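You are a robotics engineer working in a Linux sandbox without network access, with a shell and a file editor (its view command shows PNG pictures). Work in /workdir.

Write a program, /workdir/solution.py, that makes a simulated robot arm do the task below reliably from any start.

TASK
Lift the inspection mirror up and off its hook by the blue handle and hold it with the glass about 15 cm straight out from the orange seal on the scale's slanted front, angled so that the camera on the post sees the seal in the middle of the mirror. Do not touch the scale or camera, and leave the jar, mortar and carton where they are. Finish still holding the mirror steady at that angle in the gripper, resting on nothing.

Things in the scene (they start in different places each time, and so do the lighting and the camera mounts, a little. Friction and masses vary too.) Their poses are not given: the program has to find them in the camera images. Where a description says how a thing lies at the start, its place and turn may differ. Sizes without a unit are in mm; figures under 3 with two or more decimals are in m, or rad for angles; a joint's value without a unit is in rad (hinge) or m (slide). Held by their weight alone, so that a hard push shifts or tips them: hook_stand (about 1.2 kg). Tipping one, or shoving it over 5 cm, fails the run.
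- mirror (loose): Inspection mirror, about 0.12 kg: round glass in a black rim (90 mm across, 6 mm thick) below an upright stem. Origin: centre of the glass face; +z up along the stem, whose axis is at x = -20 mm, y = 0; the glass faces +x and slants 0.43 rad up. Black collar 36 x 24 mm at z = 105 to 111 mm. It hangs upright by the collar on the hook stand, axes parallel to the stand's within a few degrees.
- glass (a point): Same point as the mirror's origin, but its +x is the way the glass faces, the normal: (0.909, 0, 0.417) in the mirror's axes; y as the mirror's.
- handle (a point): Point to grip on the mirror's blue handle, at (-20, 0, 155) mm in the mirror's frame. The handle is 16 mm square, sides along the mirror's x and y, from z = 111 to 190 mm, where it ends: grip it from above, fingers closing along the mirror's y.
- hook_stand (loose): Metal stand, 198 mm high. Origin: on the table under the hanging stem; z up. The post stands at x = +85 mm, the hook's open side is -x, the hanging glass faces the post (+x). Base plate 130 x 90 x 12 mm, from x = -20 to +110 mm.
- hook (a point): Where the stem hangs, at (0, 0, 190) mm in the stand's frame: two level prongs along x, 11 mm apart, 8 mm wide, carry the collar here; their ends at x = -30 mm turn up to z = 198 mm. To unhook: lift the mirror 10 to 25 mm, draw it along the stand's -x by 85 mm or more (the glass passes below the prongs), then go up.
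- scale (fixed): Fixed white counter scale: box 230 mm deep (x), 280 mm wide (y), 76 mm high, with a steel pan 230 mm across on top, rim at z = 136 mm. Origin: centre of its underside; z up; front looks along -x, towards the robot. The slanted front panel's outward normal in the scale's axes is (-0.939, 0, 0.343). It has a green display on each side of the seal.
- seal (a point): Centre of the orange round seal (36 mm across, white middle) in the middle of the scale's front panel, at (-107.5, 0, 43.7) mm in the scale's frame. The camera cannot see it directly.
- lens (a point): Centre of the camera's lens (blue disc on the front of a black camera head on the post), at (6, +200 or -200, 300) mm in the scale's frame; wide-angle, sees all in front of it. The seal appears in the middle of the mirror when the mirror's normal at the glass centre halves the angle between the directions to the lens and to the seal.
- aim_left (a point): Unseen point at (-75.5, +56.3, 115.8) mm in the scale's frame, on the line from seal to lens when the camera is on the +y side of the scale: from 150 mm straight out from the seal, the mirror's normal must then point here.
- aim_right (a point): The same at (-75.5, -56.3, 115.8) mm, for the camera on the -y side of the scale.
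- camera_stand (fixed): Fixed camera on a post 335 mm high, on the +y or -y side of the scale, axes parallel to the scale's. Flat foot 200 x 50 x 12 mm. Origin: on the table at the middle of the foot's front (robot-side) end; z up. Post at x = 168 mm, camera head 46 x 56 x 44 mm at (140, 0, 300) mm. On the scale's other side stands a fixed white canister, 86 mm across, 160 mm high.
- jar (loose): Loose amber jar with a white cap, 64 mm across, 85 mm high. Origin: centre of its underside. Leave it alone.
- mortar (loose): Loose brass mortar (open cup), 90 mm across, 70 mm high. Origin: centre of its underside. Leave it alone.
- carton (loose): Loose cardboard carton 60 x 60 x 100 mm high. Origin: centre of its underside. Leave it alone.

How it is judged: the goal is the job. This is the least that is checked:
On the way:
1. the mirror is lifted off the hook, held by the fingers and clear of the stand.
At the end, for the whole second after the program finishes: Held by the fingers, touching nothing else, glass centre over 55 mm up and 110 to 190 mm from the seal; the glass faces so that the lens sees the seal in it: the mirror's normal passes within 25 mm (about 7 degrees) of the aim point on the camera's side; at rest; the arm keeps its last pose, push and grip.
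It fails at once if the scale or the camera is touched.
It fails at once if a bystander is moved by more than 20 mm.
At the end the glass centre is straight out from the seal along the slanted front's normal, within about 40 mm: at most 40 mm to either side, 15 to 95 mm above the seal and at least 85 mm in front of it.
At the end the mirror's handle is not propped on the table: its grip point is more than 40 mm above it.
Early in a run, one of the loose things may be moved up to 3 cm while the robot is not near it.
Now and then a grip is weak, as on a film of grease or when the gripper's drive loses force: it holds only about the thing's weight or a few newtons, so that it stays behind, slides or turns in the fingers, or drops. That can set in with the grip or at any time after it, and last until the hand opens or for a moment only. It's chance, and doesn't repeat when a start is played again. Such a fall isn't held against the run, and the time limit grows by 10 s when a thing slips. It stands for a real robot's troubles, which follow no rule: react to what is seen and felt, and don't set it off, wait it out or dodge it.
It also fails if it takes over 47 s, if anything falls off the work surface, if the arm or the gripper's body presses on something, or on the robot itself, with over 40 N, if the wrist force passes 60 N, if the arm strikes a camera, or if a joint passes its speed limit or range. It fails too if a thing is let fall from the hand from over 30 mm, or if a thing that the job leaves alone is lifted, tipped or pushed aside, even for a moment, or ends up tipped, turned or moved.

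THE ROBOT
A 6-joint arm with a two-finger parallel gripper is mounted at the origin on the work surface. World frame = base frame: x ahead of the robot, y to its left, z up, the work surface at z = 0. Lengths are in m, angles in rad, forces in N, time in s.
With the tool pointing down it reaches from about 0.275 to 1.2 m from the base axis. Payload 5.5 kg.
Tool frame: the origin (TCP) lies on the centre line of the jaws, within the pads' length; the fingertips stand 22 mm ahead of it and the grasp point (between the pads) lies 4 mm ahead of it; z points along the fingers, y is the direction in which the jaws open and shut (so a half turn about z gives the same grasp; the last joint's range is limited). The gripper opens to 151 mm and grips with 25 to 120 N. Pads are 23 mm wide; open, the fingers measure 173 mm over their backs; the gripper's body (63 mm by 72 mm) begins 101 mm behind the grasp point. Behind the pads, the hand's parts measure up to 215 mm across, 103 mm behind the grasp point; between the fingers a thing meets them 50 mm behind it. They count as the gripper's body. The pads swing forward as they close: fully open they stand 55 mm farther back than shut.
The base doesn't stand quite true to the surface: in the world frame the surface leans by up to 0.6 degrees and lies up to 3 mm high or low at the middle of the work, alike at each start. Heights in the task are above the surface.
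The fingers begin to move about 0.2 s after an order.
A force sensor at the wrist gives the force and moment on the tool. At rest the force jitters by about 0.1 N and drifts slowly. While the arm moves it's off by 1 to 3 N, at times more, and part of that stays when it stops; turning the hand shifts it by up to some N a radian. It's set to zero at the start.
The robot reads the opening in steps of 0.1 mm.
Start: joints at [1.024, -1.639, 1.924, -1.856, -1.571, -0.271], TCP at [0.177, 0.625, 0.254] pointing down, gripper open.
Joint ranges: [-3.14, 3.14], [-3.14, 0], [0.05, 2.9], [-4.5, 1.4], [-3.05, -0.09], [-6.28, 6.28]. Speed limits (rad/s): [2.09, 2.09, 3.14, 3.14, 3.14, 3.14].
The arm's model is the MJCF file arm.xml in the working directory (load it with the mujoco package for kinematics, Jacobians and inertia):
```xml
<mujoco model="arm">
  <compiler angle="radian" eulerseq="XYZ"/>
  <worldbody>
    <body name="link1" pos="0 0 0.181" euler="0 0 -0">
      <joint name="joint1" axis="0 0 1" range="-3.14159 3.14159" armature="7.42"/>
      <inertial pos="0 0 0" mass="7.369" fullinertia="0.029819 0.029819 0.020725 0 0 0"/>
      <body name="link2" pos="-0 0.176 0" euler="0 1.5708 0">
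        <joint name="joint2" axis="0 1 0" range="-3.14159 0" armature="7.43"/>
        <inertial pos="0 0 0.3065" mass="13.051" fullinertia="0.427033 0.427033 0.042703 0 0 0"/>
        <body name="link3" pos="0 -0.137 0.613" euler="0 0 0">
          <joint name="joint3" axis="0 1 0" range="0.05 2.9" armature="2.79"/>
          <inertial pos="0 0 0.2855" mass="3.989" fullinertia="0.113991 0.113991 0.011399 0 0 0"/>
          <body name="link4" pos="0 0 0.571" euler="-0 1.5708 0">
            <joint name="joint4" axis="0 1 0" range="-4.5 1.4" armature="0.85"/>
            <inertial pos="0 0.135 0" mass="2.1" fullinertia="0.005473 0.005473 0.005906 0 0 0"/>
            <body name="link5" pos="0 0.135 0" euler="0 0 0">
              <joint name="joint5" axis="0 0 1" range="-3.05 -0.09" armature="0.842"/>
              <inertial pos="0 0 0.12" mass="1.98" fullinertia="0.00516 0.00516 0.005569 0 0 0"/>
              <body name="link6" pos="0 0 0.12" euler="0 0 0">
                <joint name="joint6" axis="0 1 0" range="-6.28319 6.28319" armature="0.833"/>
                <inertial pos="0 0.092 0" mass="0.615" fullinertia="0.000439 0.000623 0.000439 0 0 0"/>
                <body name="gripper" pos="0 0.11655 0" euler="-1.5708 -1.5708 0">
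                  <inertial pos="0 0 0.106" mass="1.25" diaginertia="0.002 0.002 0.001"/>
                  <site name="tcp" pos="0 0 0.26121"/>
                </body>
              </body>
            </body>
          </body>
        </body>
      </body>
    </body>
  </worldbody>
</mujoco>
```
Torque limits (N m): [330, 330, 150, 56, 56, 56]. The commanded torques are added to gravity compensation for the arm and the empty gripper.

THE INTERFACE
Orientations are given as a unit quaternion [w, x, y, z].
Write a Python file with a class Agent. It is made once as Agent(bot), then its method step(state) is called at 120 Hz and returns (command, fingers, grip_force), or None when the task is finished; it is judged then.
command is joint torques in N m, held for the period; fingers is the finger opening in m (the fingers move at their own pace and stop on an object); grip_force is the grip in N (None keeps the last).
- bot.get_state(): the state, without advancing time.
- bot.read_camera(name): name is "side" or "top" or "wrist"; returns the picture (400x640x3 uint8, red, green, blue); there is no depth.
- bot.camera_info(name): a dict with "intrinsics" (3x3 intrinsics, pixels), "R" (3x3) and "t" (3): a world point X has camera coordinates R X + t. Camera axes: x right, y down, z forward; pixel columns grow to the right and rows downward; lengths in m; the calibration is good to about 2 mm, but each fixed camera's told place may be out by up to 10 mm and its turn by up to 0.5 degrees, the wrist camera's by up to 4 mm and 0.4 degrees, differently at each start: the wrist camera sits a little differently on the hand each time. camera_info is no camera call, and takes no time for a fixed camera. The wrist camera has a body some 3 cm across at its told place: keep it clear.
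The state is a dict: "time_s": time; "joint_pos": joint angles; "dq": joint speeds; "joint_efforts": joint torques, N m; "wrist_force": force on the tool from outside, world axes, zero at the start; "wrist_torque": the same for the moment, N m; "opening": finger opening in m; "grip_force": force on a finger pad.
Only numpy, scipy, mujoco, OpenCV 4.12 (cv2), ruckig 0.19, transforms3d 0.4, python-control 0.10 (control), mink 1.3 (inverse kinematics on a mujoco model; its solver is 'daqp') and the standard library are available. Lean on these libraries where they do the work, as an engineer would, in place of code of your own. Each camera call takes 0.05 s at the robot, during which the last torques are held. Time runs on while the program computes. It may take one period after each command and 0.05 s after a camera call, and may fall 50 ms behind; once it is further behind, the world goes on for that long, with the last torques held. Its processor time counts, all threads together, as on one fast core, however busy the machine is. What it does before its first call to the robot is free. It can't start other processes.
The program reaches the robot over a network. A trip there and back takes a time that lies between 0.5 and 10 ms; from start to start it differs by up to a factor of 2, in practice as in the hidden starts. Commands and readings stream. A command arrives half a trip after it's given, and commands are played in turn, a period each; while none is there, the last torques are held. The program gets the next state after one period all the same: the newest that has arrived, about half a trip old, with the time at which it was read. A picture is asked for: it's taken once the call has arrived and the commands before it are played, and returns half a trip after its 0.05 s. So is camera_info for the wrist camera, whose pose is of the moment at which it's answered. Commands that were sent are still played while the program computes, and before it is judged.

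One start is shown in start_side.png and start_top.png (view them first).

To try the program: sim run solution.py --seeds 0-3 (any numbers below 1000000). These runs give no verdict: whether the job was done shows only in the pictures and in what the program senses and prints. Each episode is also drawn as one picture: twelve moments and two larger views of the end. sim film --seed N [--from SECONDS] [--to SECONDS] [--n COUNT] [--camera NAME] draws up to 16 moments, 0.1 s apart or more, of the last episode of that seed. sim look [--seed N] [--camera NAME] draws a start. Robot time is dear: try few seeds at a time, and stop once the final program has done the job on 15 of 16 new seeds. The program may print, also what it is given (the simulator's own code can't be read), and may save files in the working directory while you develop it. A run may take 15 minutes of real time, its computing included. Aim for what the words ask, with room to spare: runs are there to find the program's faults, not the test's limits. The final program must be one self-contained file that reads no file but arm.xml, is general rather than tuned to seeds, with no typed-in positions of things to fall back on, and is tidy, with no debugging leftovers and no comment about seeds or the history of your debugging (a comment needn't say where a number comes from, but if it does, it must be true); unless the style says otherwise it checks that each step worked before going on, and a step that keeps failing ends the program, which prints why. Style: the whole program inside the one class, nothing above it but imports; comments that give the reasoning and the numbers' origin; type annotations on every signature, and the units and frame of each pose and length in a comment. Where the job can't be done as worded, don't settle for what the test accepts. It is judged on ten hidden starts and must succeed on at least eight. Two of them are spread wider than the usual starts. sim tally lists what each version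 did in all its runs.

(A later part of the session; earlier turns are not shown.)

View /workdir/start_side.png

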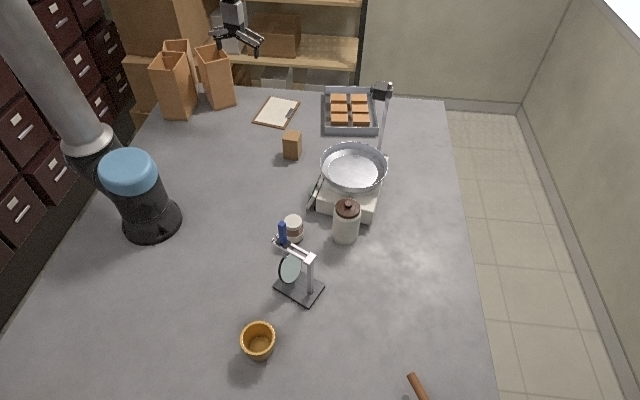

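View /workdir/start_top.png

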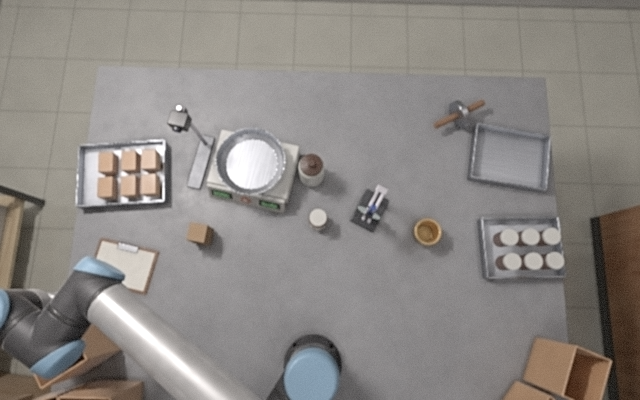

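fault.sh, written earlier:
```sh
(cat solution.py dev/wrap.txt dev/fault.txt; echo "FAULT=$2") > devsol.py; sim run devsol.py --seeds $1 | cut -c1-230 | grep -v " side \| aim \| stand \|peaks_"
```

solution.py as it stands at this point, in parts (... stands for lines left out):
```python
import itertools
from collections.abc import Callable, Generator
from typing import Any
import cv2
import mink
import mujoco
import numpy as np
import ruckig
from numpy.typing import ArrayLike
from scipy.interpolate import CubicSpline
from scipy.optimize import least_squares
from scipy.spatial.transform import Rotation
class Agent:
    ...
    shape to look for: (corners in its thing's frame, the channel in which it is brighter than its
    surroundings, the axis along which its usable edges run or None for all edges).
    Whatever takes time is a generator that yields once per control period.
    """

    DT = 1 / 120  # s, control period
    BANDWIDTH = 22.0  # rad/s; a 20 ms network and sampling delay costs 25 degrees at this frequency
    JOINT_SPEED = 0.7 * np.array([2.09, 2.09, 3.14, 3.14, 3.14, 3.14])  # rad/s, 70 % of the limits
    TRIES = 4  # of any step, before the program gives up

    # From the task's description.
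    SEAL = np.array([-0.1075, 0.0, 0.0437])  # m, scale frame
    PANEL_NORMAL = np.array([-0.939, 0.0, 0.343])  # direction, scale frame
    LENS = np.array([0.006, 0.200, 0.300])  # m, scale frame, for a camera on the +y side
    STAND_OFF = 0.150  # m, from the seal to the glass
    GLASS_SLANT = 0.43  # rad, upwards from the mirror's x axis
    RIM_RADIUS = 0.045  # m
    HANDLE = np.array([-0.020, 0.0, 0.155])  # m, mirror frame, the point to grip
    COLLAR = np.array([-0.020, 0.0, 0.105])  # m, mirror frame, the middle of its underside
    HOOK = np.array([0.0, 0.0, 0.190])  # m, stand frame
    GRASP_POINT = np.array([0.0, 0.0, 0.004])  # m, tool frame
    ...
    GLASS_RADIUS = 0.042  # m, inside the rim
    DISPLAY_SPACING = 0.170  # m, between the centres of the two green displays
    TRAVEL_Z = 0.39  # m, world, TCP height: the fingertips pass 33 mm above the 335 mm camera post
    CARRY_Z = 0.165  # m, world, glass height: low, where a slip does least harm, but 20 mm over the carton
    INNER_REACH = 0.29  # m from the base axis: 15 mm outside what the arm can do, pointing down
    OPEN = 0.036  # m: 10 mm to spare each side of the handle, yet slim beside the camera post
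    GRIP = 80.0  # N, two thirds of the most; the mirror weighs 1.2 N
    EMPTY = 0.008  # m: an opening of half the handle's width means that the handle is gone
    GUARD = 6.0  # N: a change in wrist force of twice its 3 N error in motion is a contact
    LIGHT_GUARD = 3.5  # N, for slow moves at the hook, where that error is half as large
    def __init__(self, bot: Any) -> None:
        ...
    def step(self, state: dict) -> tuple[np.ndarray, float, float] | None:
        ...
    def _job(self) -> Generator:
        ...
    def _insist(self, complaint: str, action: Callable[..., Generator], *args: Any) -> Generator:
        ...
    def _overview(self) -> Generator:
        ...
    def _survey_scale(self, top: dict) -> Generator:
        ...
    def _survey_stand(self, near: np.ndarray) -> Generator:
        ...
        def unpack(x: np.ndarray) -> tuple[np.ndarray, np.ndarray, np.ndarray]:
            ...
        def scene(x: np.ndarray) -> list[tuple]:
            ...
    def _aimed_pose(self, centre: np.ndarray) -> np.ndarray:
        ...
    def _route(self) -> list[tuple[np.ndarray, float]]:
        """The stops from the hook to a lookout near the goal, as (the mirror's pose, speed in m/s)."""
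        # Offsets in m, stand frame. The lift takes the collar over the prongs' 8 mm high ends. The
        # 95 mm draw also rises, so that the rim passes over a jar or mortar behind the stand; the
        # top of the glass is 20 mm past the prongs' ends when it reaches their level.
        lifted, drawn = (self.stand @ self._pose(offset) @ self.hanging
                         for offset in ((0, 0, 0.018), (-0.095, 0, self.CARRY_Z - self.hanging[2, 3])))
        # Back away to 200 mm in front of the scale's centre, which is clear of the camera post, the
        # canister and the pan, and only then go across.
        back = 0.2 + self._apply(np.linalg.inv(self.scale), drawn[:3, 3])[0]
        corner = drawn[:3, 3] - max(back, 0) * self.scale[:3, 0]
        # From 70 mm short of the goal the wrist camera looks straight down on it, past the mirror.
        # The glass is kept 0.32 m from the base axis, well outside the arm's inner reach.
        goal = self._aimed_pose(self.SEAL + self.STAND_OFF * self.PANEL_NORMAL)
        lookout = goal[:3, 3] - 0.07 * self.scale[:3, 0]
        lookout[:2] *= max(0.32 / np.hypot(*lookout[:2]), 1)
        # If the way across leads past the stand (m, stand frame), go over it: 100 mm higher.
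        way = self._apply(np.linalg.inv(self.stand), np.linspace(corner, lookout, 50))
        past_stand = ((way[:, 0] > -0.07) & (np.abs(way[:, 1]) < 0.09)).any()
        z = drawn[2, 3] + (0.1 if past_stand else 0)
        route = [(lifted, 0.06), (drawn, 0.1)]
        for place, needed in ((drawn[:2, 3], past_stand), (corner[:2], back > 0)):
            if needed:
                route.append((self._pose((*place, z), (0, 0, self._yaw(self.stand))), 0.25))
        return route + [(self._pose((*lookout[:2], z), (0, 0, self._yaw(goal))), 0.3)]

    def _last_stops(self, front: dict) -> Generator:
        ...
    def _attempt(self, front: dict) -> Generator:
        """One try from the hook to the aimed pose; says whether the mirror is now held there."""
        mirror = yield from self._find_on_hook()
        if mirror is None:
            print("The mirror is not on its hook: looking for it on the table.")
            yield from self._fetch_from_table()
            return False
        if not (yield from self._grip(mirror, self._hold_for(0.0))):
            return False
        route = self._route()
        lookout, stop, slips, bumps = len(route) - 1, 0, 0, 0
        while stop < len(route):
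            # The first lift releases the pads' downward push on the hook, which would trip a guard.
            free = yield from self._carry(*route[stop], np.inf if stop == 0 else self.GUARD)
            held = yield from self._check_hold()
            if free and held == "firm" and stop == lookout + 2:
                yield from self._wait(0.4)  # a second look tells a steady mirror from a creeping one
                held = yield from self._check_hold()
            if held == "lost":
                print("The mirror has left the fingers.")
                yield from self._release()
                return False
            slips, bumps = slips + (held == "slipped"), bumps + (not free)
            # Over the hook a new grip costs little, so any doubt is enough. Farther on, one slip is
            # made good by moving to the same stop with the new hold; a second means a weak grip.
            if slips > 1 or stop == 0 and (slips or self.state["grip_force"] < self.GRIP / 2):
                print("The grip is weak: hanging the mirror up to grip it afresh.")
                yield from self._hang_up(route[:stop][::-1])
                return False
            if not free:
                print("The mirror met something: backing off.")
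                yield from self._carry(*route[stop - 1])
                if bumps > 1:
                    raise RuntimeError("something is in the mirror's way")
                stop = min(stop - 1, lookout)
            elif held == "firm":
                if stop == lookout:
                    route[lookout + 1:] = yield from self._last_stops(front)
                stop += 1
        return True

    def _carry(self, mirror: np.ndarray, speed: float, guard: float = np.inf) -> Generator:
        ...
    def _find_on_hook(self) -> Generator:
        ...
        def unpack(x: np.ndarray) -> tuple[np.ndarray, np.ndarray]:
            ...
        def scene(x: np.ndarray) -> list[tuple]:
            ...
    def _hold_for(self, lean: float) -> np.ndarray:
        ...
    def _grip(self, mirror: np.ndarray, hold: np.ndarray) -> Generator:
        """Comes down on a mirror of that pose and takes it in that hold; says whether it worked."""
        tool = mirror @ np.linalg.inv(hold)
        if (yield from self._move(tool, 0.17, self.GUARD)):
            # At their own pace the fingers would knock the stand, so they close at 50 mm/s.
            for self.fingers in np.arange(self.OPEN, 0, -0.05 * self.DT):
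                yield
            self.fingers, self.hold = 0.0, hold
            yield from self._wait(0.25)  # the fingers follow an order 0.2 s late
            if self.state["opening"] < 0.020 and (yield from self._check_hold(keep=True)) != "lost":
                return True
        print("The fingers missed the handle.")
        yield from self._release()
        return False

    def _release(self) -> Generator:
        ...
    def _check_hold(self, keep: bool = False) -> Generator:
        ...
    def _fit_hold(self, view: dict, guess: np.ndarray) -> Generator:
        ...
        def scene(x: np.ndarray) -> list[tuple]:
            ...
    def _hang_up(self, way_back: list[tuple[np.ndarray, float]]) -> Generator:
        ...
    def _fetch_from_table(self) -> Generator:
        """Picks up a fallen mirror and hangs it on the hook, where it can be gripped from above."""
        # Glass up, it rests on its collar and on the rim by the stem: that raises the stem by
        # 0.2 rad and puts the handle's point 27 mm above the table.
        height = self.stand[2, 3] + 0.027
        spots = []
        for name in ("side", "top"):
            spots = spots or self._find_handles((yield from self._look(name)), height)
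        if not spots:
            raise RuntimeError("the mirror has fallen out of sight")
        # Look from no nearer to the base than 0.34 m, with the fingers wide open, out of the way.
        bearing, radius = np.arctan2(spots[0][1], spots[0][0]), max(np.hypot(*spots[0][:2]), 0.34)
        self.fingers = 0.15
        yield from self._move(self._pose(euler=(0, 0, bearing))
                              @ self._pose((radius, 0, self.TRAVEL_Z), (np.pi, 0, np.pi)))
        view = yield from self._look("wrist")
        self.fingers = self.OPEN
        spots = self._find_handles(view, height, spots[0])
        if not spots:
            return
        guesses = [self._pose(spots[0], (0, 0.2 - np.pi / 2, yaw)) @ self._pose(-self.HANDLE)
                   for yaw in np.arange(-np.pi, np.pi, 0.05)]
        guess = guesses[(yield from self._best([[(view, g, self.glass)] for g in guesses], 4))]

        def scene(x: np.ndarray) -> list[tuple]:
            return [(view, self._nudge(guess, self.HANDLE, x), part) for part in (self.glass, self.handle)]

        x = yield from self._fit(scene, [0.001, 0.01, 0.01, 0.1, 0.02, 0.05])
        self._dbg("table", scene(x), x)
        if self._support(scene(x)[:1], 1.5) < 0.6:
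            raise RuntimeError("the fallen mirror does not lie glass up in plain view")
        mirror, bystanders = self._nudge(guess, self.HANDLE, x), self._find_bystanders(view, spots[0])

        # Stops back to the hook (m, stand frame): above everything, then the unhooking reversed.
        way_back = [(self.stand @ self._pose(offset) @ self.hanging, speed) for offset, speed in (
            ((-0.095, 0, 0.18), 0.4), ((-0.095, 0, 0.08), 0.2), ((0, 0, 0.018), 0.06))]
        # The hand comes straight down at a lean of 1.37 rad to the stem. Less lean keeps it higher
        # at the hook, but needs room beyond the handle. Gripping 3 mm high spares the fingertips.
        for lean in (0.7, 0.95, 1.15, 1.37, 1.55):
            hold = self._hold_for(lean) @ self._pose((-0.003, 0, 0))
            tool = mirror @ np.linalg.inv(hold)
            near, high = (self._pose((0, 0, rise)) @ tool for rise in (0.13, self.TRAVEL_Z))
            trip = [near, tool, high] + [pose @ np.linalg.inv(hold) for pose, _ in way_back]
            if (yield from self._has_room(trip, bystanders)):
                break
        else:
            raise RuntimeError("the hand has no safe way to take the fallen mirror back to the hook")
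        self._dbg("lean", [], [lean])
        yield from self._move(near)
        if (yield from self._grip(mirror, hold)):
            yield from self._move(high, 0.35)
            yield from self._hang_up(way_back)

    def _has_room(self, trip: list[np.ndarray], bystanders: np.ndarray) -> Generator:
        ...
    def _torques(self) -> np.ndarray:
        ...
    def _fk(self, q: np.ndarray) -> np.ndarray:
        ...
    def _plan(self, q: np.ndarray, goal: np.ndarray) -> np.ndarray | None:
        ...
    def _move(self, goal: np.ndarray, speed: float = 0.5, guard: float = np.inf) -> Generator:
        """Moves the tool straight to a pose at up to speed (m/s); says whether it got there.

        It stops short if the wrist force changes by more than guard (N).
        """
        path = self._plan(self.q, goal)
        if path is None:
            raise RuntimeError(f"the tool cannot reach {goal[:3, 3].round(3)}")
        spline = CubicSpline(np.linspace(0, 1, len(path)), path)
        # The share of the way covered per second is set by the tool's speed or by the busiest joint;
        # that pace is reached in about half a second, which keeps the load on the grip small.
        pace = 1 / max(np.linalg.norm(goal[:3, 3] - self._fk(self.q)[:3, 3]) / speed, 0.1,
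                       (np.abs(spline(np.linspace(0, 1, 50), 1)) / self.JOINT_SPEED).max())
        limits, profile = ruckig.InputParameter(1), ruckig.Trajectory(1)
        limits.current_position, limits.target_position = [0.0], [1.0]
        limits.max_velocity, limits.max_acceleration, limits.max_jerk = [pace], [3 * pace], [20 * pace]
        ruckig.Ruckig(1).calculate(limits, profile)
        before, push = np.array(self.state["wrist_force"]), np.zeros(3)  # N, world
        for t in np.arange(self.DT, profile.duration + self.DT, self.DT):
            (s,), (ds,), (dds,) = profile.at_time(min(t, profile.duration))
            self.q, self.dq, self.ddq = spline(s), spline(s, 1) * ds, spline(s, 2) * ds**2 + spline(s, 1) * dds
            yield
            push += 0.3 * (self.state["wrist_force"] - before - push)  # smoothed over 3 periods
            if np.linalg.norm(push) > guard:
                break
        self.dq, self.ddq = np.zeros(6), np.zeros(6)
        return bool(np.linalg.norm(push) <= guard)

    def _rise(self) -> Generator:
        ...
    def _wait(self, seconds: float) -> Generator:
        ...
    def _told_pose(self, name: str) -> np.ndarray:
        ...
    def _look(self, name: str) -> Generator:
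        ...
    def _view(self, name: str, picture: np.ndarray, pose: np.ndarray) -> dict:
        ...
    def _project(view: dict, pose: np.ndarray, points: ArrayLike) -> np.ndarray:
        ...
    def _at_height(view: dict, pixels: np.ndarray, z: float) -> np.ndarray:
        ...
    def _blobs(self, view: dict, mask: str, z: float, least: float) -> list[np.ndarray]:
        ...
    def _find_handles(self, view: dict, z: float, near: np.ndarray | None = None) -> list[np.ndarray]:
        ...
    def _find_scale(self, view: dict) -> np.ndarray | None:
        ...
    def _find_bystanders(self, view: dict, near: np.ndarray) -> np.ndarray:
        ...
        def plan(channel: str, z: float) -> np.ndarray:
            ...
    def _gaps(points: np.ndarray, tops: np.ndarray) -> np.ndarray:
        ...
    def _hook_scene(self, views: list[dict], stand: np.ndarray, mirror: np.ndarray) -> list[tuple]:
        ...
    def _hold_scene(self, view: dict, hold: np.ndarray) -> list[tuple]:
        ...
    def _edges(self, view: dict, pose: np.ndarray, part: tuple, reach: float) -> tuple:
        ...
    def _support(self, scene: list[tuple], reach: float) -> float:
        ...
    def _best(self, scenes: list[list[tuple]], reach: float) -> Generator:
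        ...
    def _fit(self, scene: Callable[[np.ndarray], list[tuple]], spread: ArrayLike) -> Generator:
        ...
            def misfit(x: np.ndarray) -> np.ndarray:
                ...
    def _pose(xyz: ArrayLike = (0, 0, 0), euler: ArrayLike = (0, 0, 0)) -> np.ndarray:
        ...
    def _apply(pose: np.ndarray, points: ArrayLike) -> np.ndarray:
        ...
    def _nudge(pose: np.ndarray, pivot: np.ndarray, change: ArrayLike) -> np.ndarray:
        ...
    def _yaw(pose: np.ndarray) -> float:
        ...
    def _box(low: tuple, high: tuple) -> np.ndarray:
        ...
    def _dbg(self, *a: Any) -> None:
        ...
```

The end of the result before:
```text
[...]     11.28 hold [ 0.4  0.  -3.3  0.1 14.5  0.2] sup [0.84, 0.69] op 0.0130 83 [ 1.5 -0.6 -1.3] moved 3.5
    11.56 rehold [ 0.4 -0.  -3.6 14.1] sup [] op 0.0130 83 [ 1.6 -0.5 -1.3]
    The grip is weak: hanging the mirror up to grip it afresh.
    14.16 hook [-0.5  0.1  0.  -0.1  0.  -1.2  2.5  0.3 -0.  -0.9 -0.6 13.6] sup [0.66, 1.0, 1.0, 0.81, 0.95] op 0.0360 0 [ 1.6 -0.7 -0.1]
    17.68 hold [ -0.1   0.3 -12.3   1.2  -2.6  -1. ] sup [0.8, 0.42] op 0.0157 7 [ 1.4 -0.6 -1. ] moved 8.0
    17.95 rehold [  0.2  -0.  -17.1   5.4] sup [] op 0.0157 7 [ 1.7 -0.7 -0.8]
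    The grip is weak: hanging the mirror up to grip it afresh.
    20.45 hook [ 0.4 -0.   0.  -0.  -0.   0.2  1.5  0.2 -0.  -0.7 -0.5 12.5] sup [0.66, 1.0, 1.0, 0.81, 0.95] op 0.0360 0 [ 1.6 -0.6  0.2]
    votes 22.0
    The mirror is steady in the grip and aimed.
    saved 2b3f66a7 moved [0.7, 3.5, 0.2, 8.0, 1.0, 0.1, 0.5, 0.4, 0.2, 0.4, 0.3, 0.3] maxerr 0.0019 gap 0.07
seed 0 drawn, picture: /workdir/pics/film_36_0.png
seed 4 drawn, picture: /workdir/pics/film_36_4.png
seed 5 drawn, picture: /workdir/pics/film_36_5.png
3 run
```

```bash
cd /workdir; python - <<'E'
import subprocess,cv2,numpy as np,pickle
subprocess.run(['python','dev/show.py','07c28e32','3']); a=cv2.imread('m.png')[:480]
subprocess.run(['python','dev/show.py','c0f47f86','8']); b=cv2.imread('m.png')[:480]
S=pickle.load(open('dev/r_c0f47f86.pkl','rb'))['shots']
cv2.imwrite('m.png',np.vstack([a,b,np.hstack([s['im'][...,::-1] for s in S[-3:]])]))
E
```

View /workdir/m.png

```bash
cd /workdir; sim film --seed 4 --from 21 --to 39 --n 16 --camera side
```

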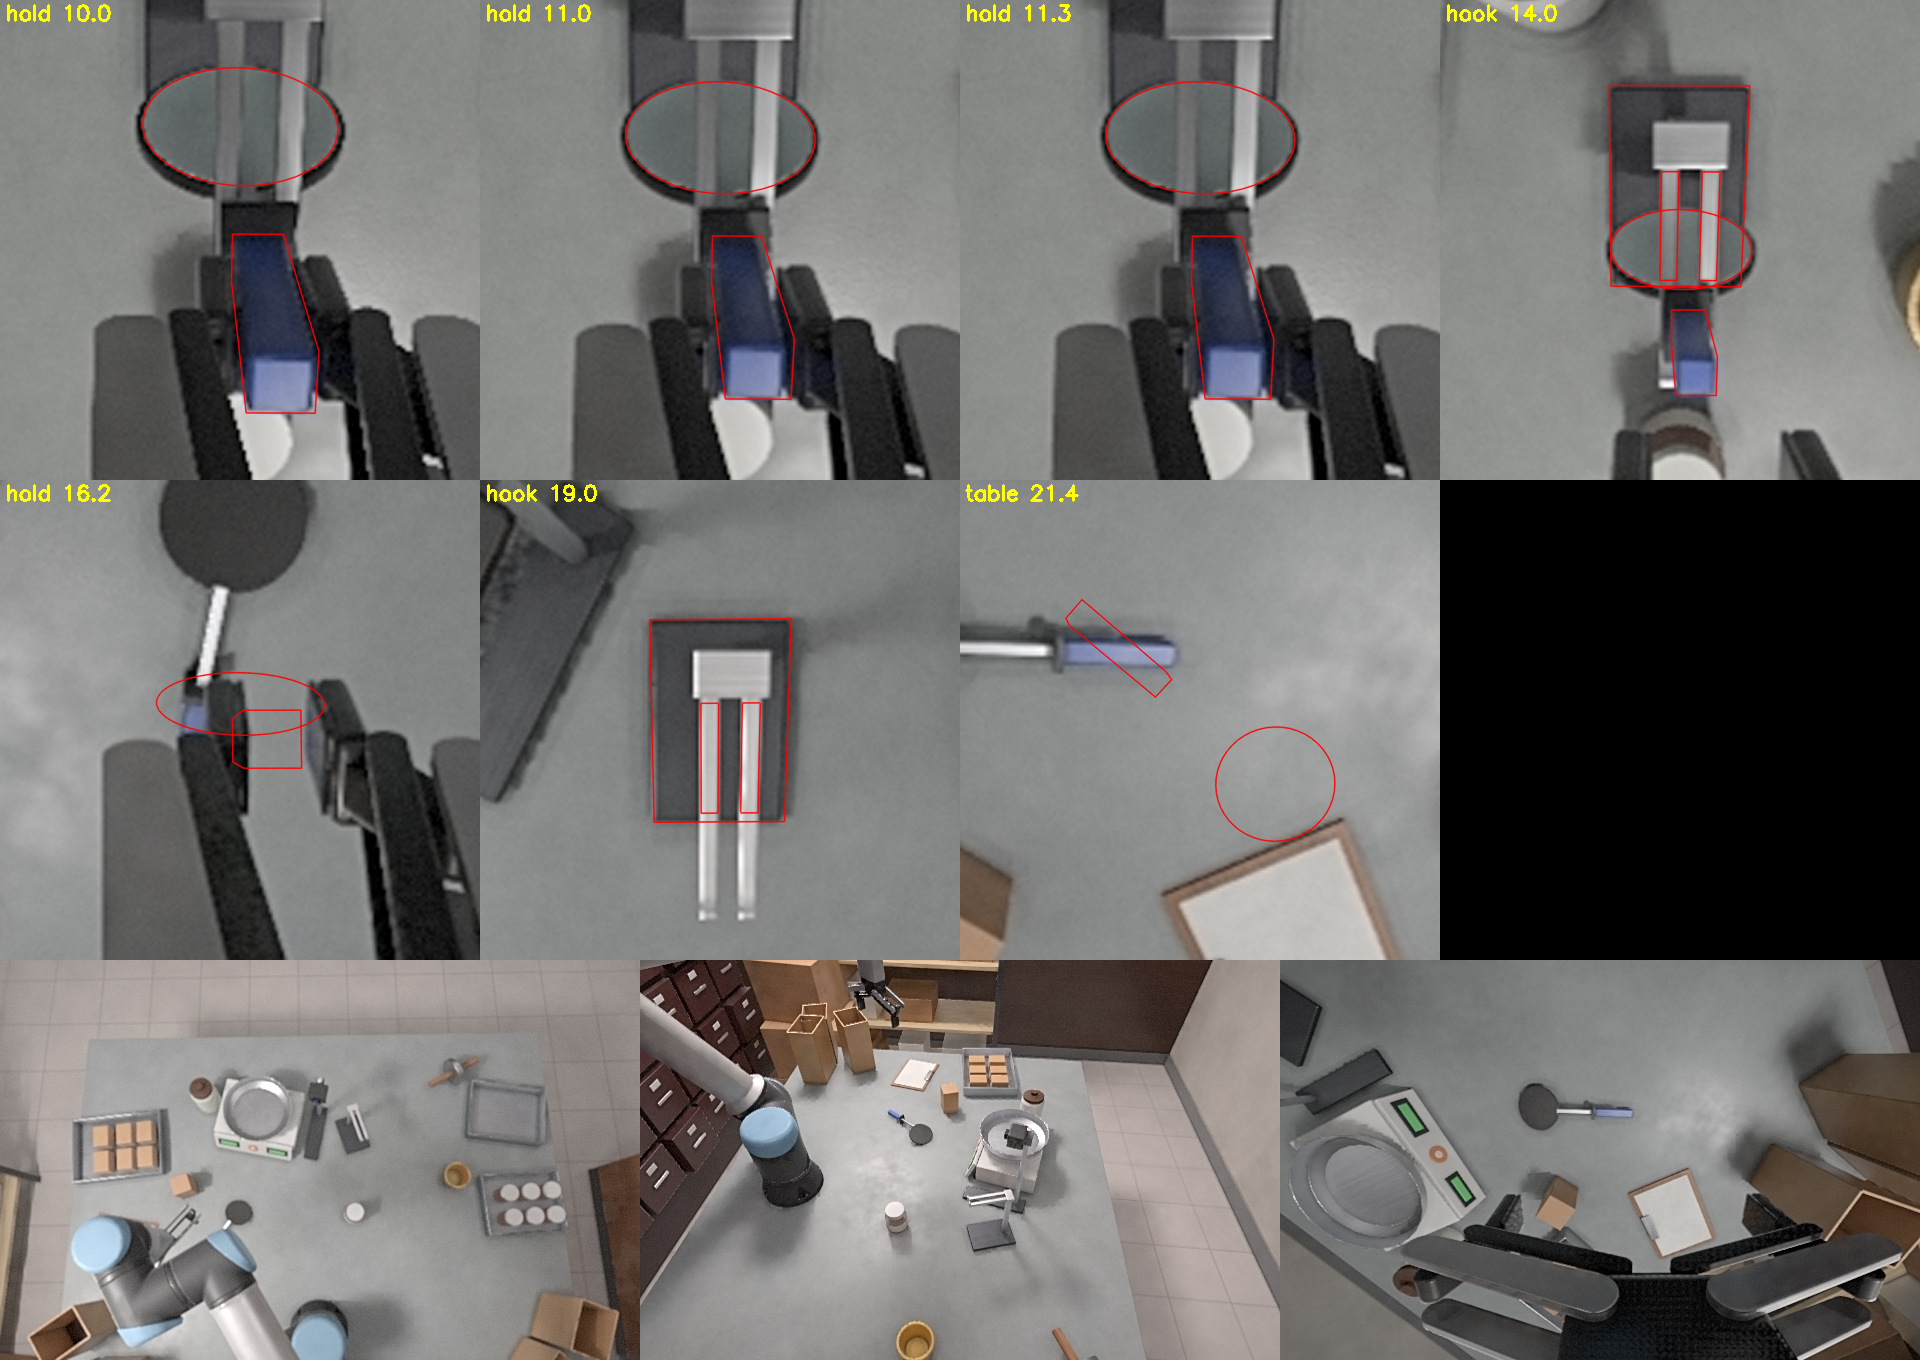

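```text
picture: /workdir/pics/part_2_4.png
```

View /workdir/pics/part_2_4.png

```bash
cd /workdir; python - <<'E'
s=open('solution.py').read()
def rep(a,b):
    global s
    assert s.count(a)==1,a
    s=s.replace(a,b)
rep("0.7 * np.array([2.09, 2.09, 3.14, 3.14, 3.14, 3.14])  # rad/s, 70 %","0.8 * np.array([2.09, 2.09, 3.14, 3.14, 3.14, 3.14])  # rad/s, 80 %")
rep("[pace], [3 * pace], [20 * pace]","[pace], [4 * pace], [30 * pace]")
rep("is reached in about half a second","is reached in 0.4 s")
rep("self._move(tool, 0.17,","self._move(tool, 0.2,")
rep("""                yield from self._release()
                return False
            slips, bumps""","""                yield from self._release()
                if stop > 1:  # it was already off the hook, so it cannot have fallen back on to it
                    yield from self._fetch_from_table()
                return False
            slips, bumps""")
rep("""        lifted, drawn = (self.stand @ self._pose(offset) @ self.hanging
                         for offset in ((0, 0, 0.018),""","""        along = (np.linalg.inv(self.stand @ self.hanging) @ self._fk(self.q) @ self.hold)[0, 3]
        lifted, drawn = (self.stand @ self._pose(offset) @ self.hanging
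                         for offset in ((along, 0, 0.018),""")
rep("self._move(high, 0.35)","self._move(high, 0.45)")
rep("((-0.095, 0, 0.18), 0.4)","((-0.095, 0, 0.18), 0.5)")
open('solution.py','w').write(s)
E
sed -i 's/^B2=Agent/B2=Agent; Agent.TMAX=46.2/' dev/fault.txt
sh dev/fault.sh 1,3,6 "[(4.0,5.0,0.018)]"
```

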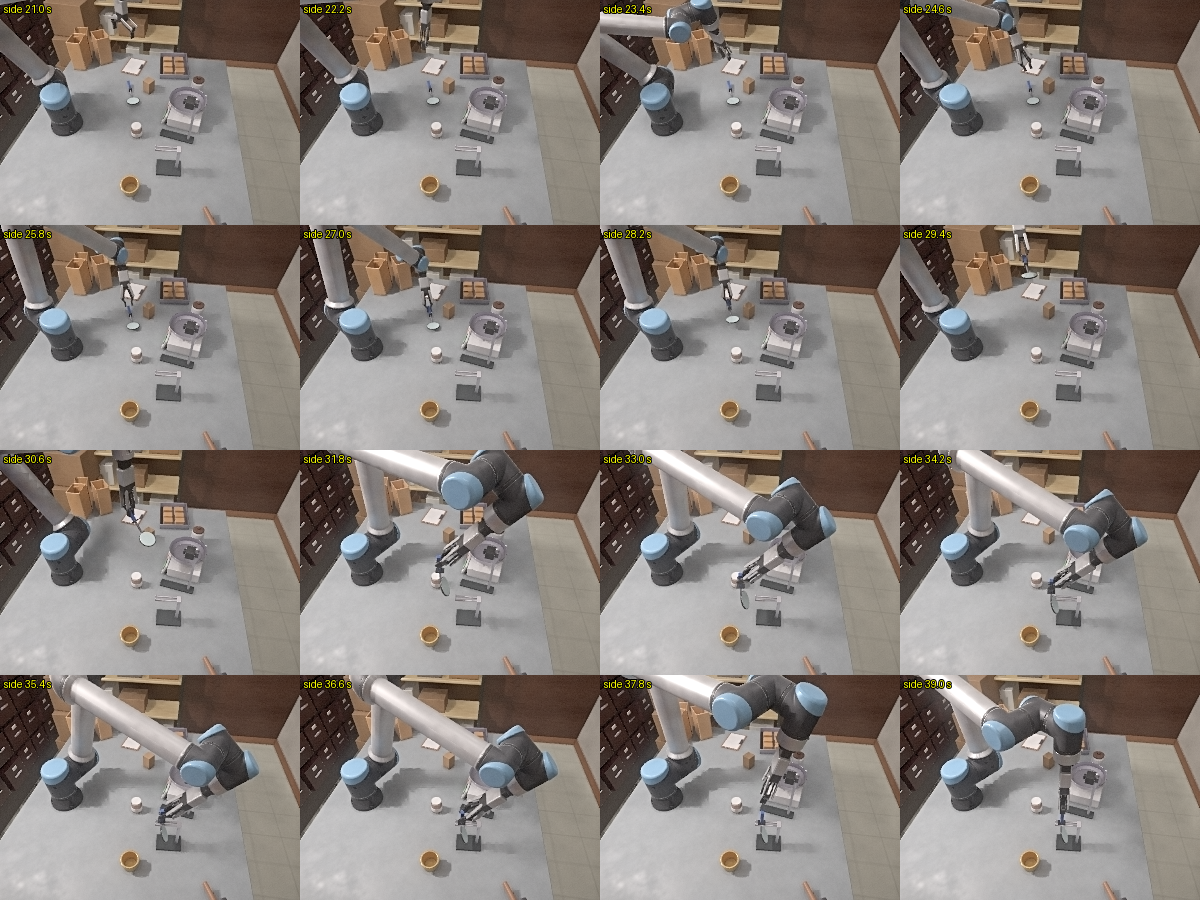

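```text
seed 1: ran (42.45 s)
  peaks (forces smoothed over 0.04 s; joint_speed as a share of its limit): {'wrist_N': 13.81, 'joint_speed': 0.8}
  printed:
    7.17 hook [-0.3  0.2 -0.  -0.1  0.   2.6  3.2  0.1 -0.  -3.1  3.4  2.9] sup [0.67, 1.0, 1.0, 0.54, 0.95] op 0.0360 0 [-3.4  1.  -0. ]
    9.44 hold [ 0.2  0.3 -2.   1.1  4.5  1.2] sup [0.86, 0.5] op 0.0132 81 [-5.4  2.4  9.9] moved 1.9
    9.72 rehold [ 0.2  0.  -2.   4.5] sup [] op 0.0132 81 [-5.4  2.6 13.5]
    The mirror has left the fingers.
    17.68 table [-0.1  0.6  6.4 13.3  2.2 -4.6] sup [1.0, 0.88] op 0.1500 0 [-1.7  4.  -0.1]
    17.75 lean [1150.] sup [] op 0.1500 0 [-1.1  3.8  0.1]
    21.54 hold [-0.1  0.9 -0.2  3.7 24.9  1.6] sup [0.96, 0.43] op 0.0105 83 [-0.8 -1.6  5.6] moved 2.8
    21.82 rehold [-0.1  0.  -0.2 25.3] sup [] op 0.0105 83 [ 0.  -1.5  6.6]
    30.38 hook [ 1.3  0.4 -0.  -0.1  0.  -8.9  1.6  0.1 -0.  -3.1  4.3 20.5] sup [0.63, 1.0, 1.0, 0.54, 0.95] op 0.0360 0 [-3.1  1.2  0.4]
    32.92 rehold [ 0.1  0.  -2.1  4.1] sup [] op 0.0132 81 [-5.6  2.4 14. ]
    votes 14.0
    The mirror is steady in the grip and aimed.
    saved d064243a moved [1.9, 0.2, 0.1, 2.8, 1.1, 1.1, 1.0, 1.9, 0.2, 0.1, 0.2, 0.2, 0.3, 0.3] maxerr 0.0019 gap 0.07
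seed 3: ran (24.97 s)
  peaks (forces smoothed over 0.04 s; joint_speed as a share of its limit): {'wrist_N': 9.8, 'joint_speed': 0.8}
  printed:
    6.79 hook [-0.7  0.2  0.   0.   0.  -5.5  1.8 -0.  -0.  -1.7  0.  12.8] sup [0.79, 0.88, 1.0, 0.96, 0.95] op 0.0360 0 [ 0.2 -0.4 -0.1]
    9.07 hold [0.3 0.1 1.2 0.5 3.5 0.9] sup [0.86, 0.71] op 0.0156 13 [ 0.5 -0.6  0.1] moved 0.3
    9.94 hold [  0.    0.2 -12.4   0.8  -3.4  -0.1] sup [0.81, 0.42] op 0.0156 13 [ 0.3 -0.6 -1. ] moved 8.4
    10.22 rehold [  0.2   0.  -17.5   4.1] sup [] op 0.0156 13 [ 0.1 -0.6 -1.1]
    The grip is weak: hanging the mirror up to grip it afresh.
    12.45 hook [ 0.3  0.   0.   0.  -0.  -1.   0.9  0.1 -0.  -1.5  0.5 12.9] sup [0.7, 0.84, 1.0, 0.93, 0.95] op 0.0360 0 [ 0.1 -0.8 -0.2]
    votes 23.0
    The mirror is steady in the grip and aimed.
    saved 15a91892 moved [0.3, 8.4, 0.4, 0.2, 0.2, 0.3, 0.3, 0.4, 0.4, 0.4] maxerr 0.0013 gap 0.07
seed 6: ran (41.74 s)
  peaks (forces smoothed over 0.04 s; joint_speed as a share of its limit): {'wrist_N': 10.93, 'joint_speed': 0.8}
  printed:
    6.62 hook [-0.6  0.4 -0.  -0.   0.  -4.6  3.2  0.1 -0.  -1.6  1.4  3.7] sup [0.8, 1.0, 1.0, 0.54, 0.95] op 0.0360 0 [ 0.8 -2.5 -0.1]
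    8.90 hold [ 0.2  0.1 -0.2  0.6  4.6 -0.1] sup [0.82, 0.5] op 0.0132 81 [-1.  -1.5 10.5] moved 0.5
    13.22 hold [-0.   0.1  0.9  0.4 70.3 -0.1] sup [0.13, 0.0] op 0.0180 0 [ 0.9 -1.8 -0. ] moved inf
    13.50 rehold [0] sup [] op 0.0180 0 [ 0.9 -1.6  0. ]
    13.68 hold [-0.  -0.   0.2 -0.1 26.2  0. ] sup [0.04, 0.0] op 0.0130 0 [ 1.2 -1.9 -0. ] moved inf
    13.96 rehold [0] sup [] op 0.0000 0 [ 1.1 -1.5 -0.2]
    The mirror has left the fingers.
    17.32 table [ -0.2   0.1   4.3  29.8   6.1 -52.6] sup [1.0, 1.0] op 0.1500 0 [-1.9 -3.1 -0.1]
    17.39 lean [1370.] sup [] op 0.1500 0 [-2.1 -2.9 -0. ]
    30.34 hook [ 0.1  0.   0.  -0.   0.   0.3  2.9  0.3 -0.  -0.2  3.  49.4] sup [0.72, 1.0, 1.0, 0.46, 0.9] op 0.0360 0 [ 1.  -2.3  0.4]
    votes 14.0
    The mirror is steady in the grip and aimed.
    saved a9beaf50 moved [0.5, 0.3, 0.2, inf, inf, 1.4, 1.3, 1.3, 1.4, 0.5, 0.2, 0.2, 0.2, 0.1, 0.1, 0.1] maxerr 0.0015 gap 0.07
seed 1 drawn, picture: /workdir/pics/film_39_1.png
seed 3 drawn, picture: /workdir/pics/film_39_3.png
seed 6 drawn, picture: /workdir/pics/film_39_6.png
3 run
```

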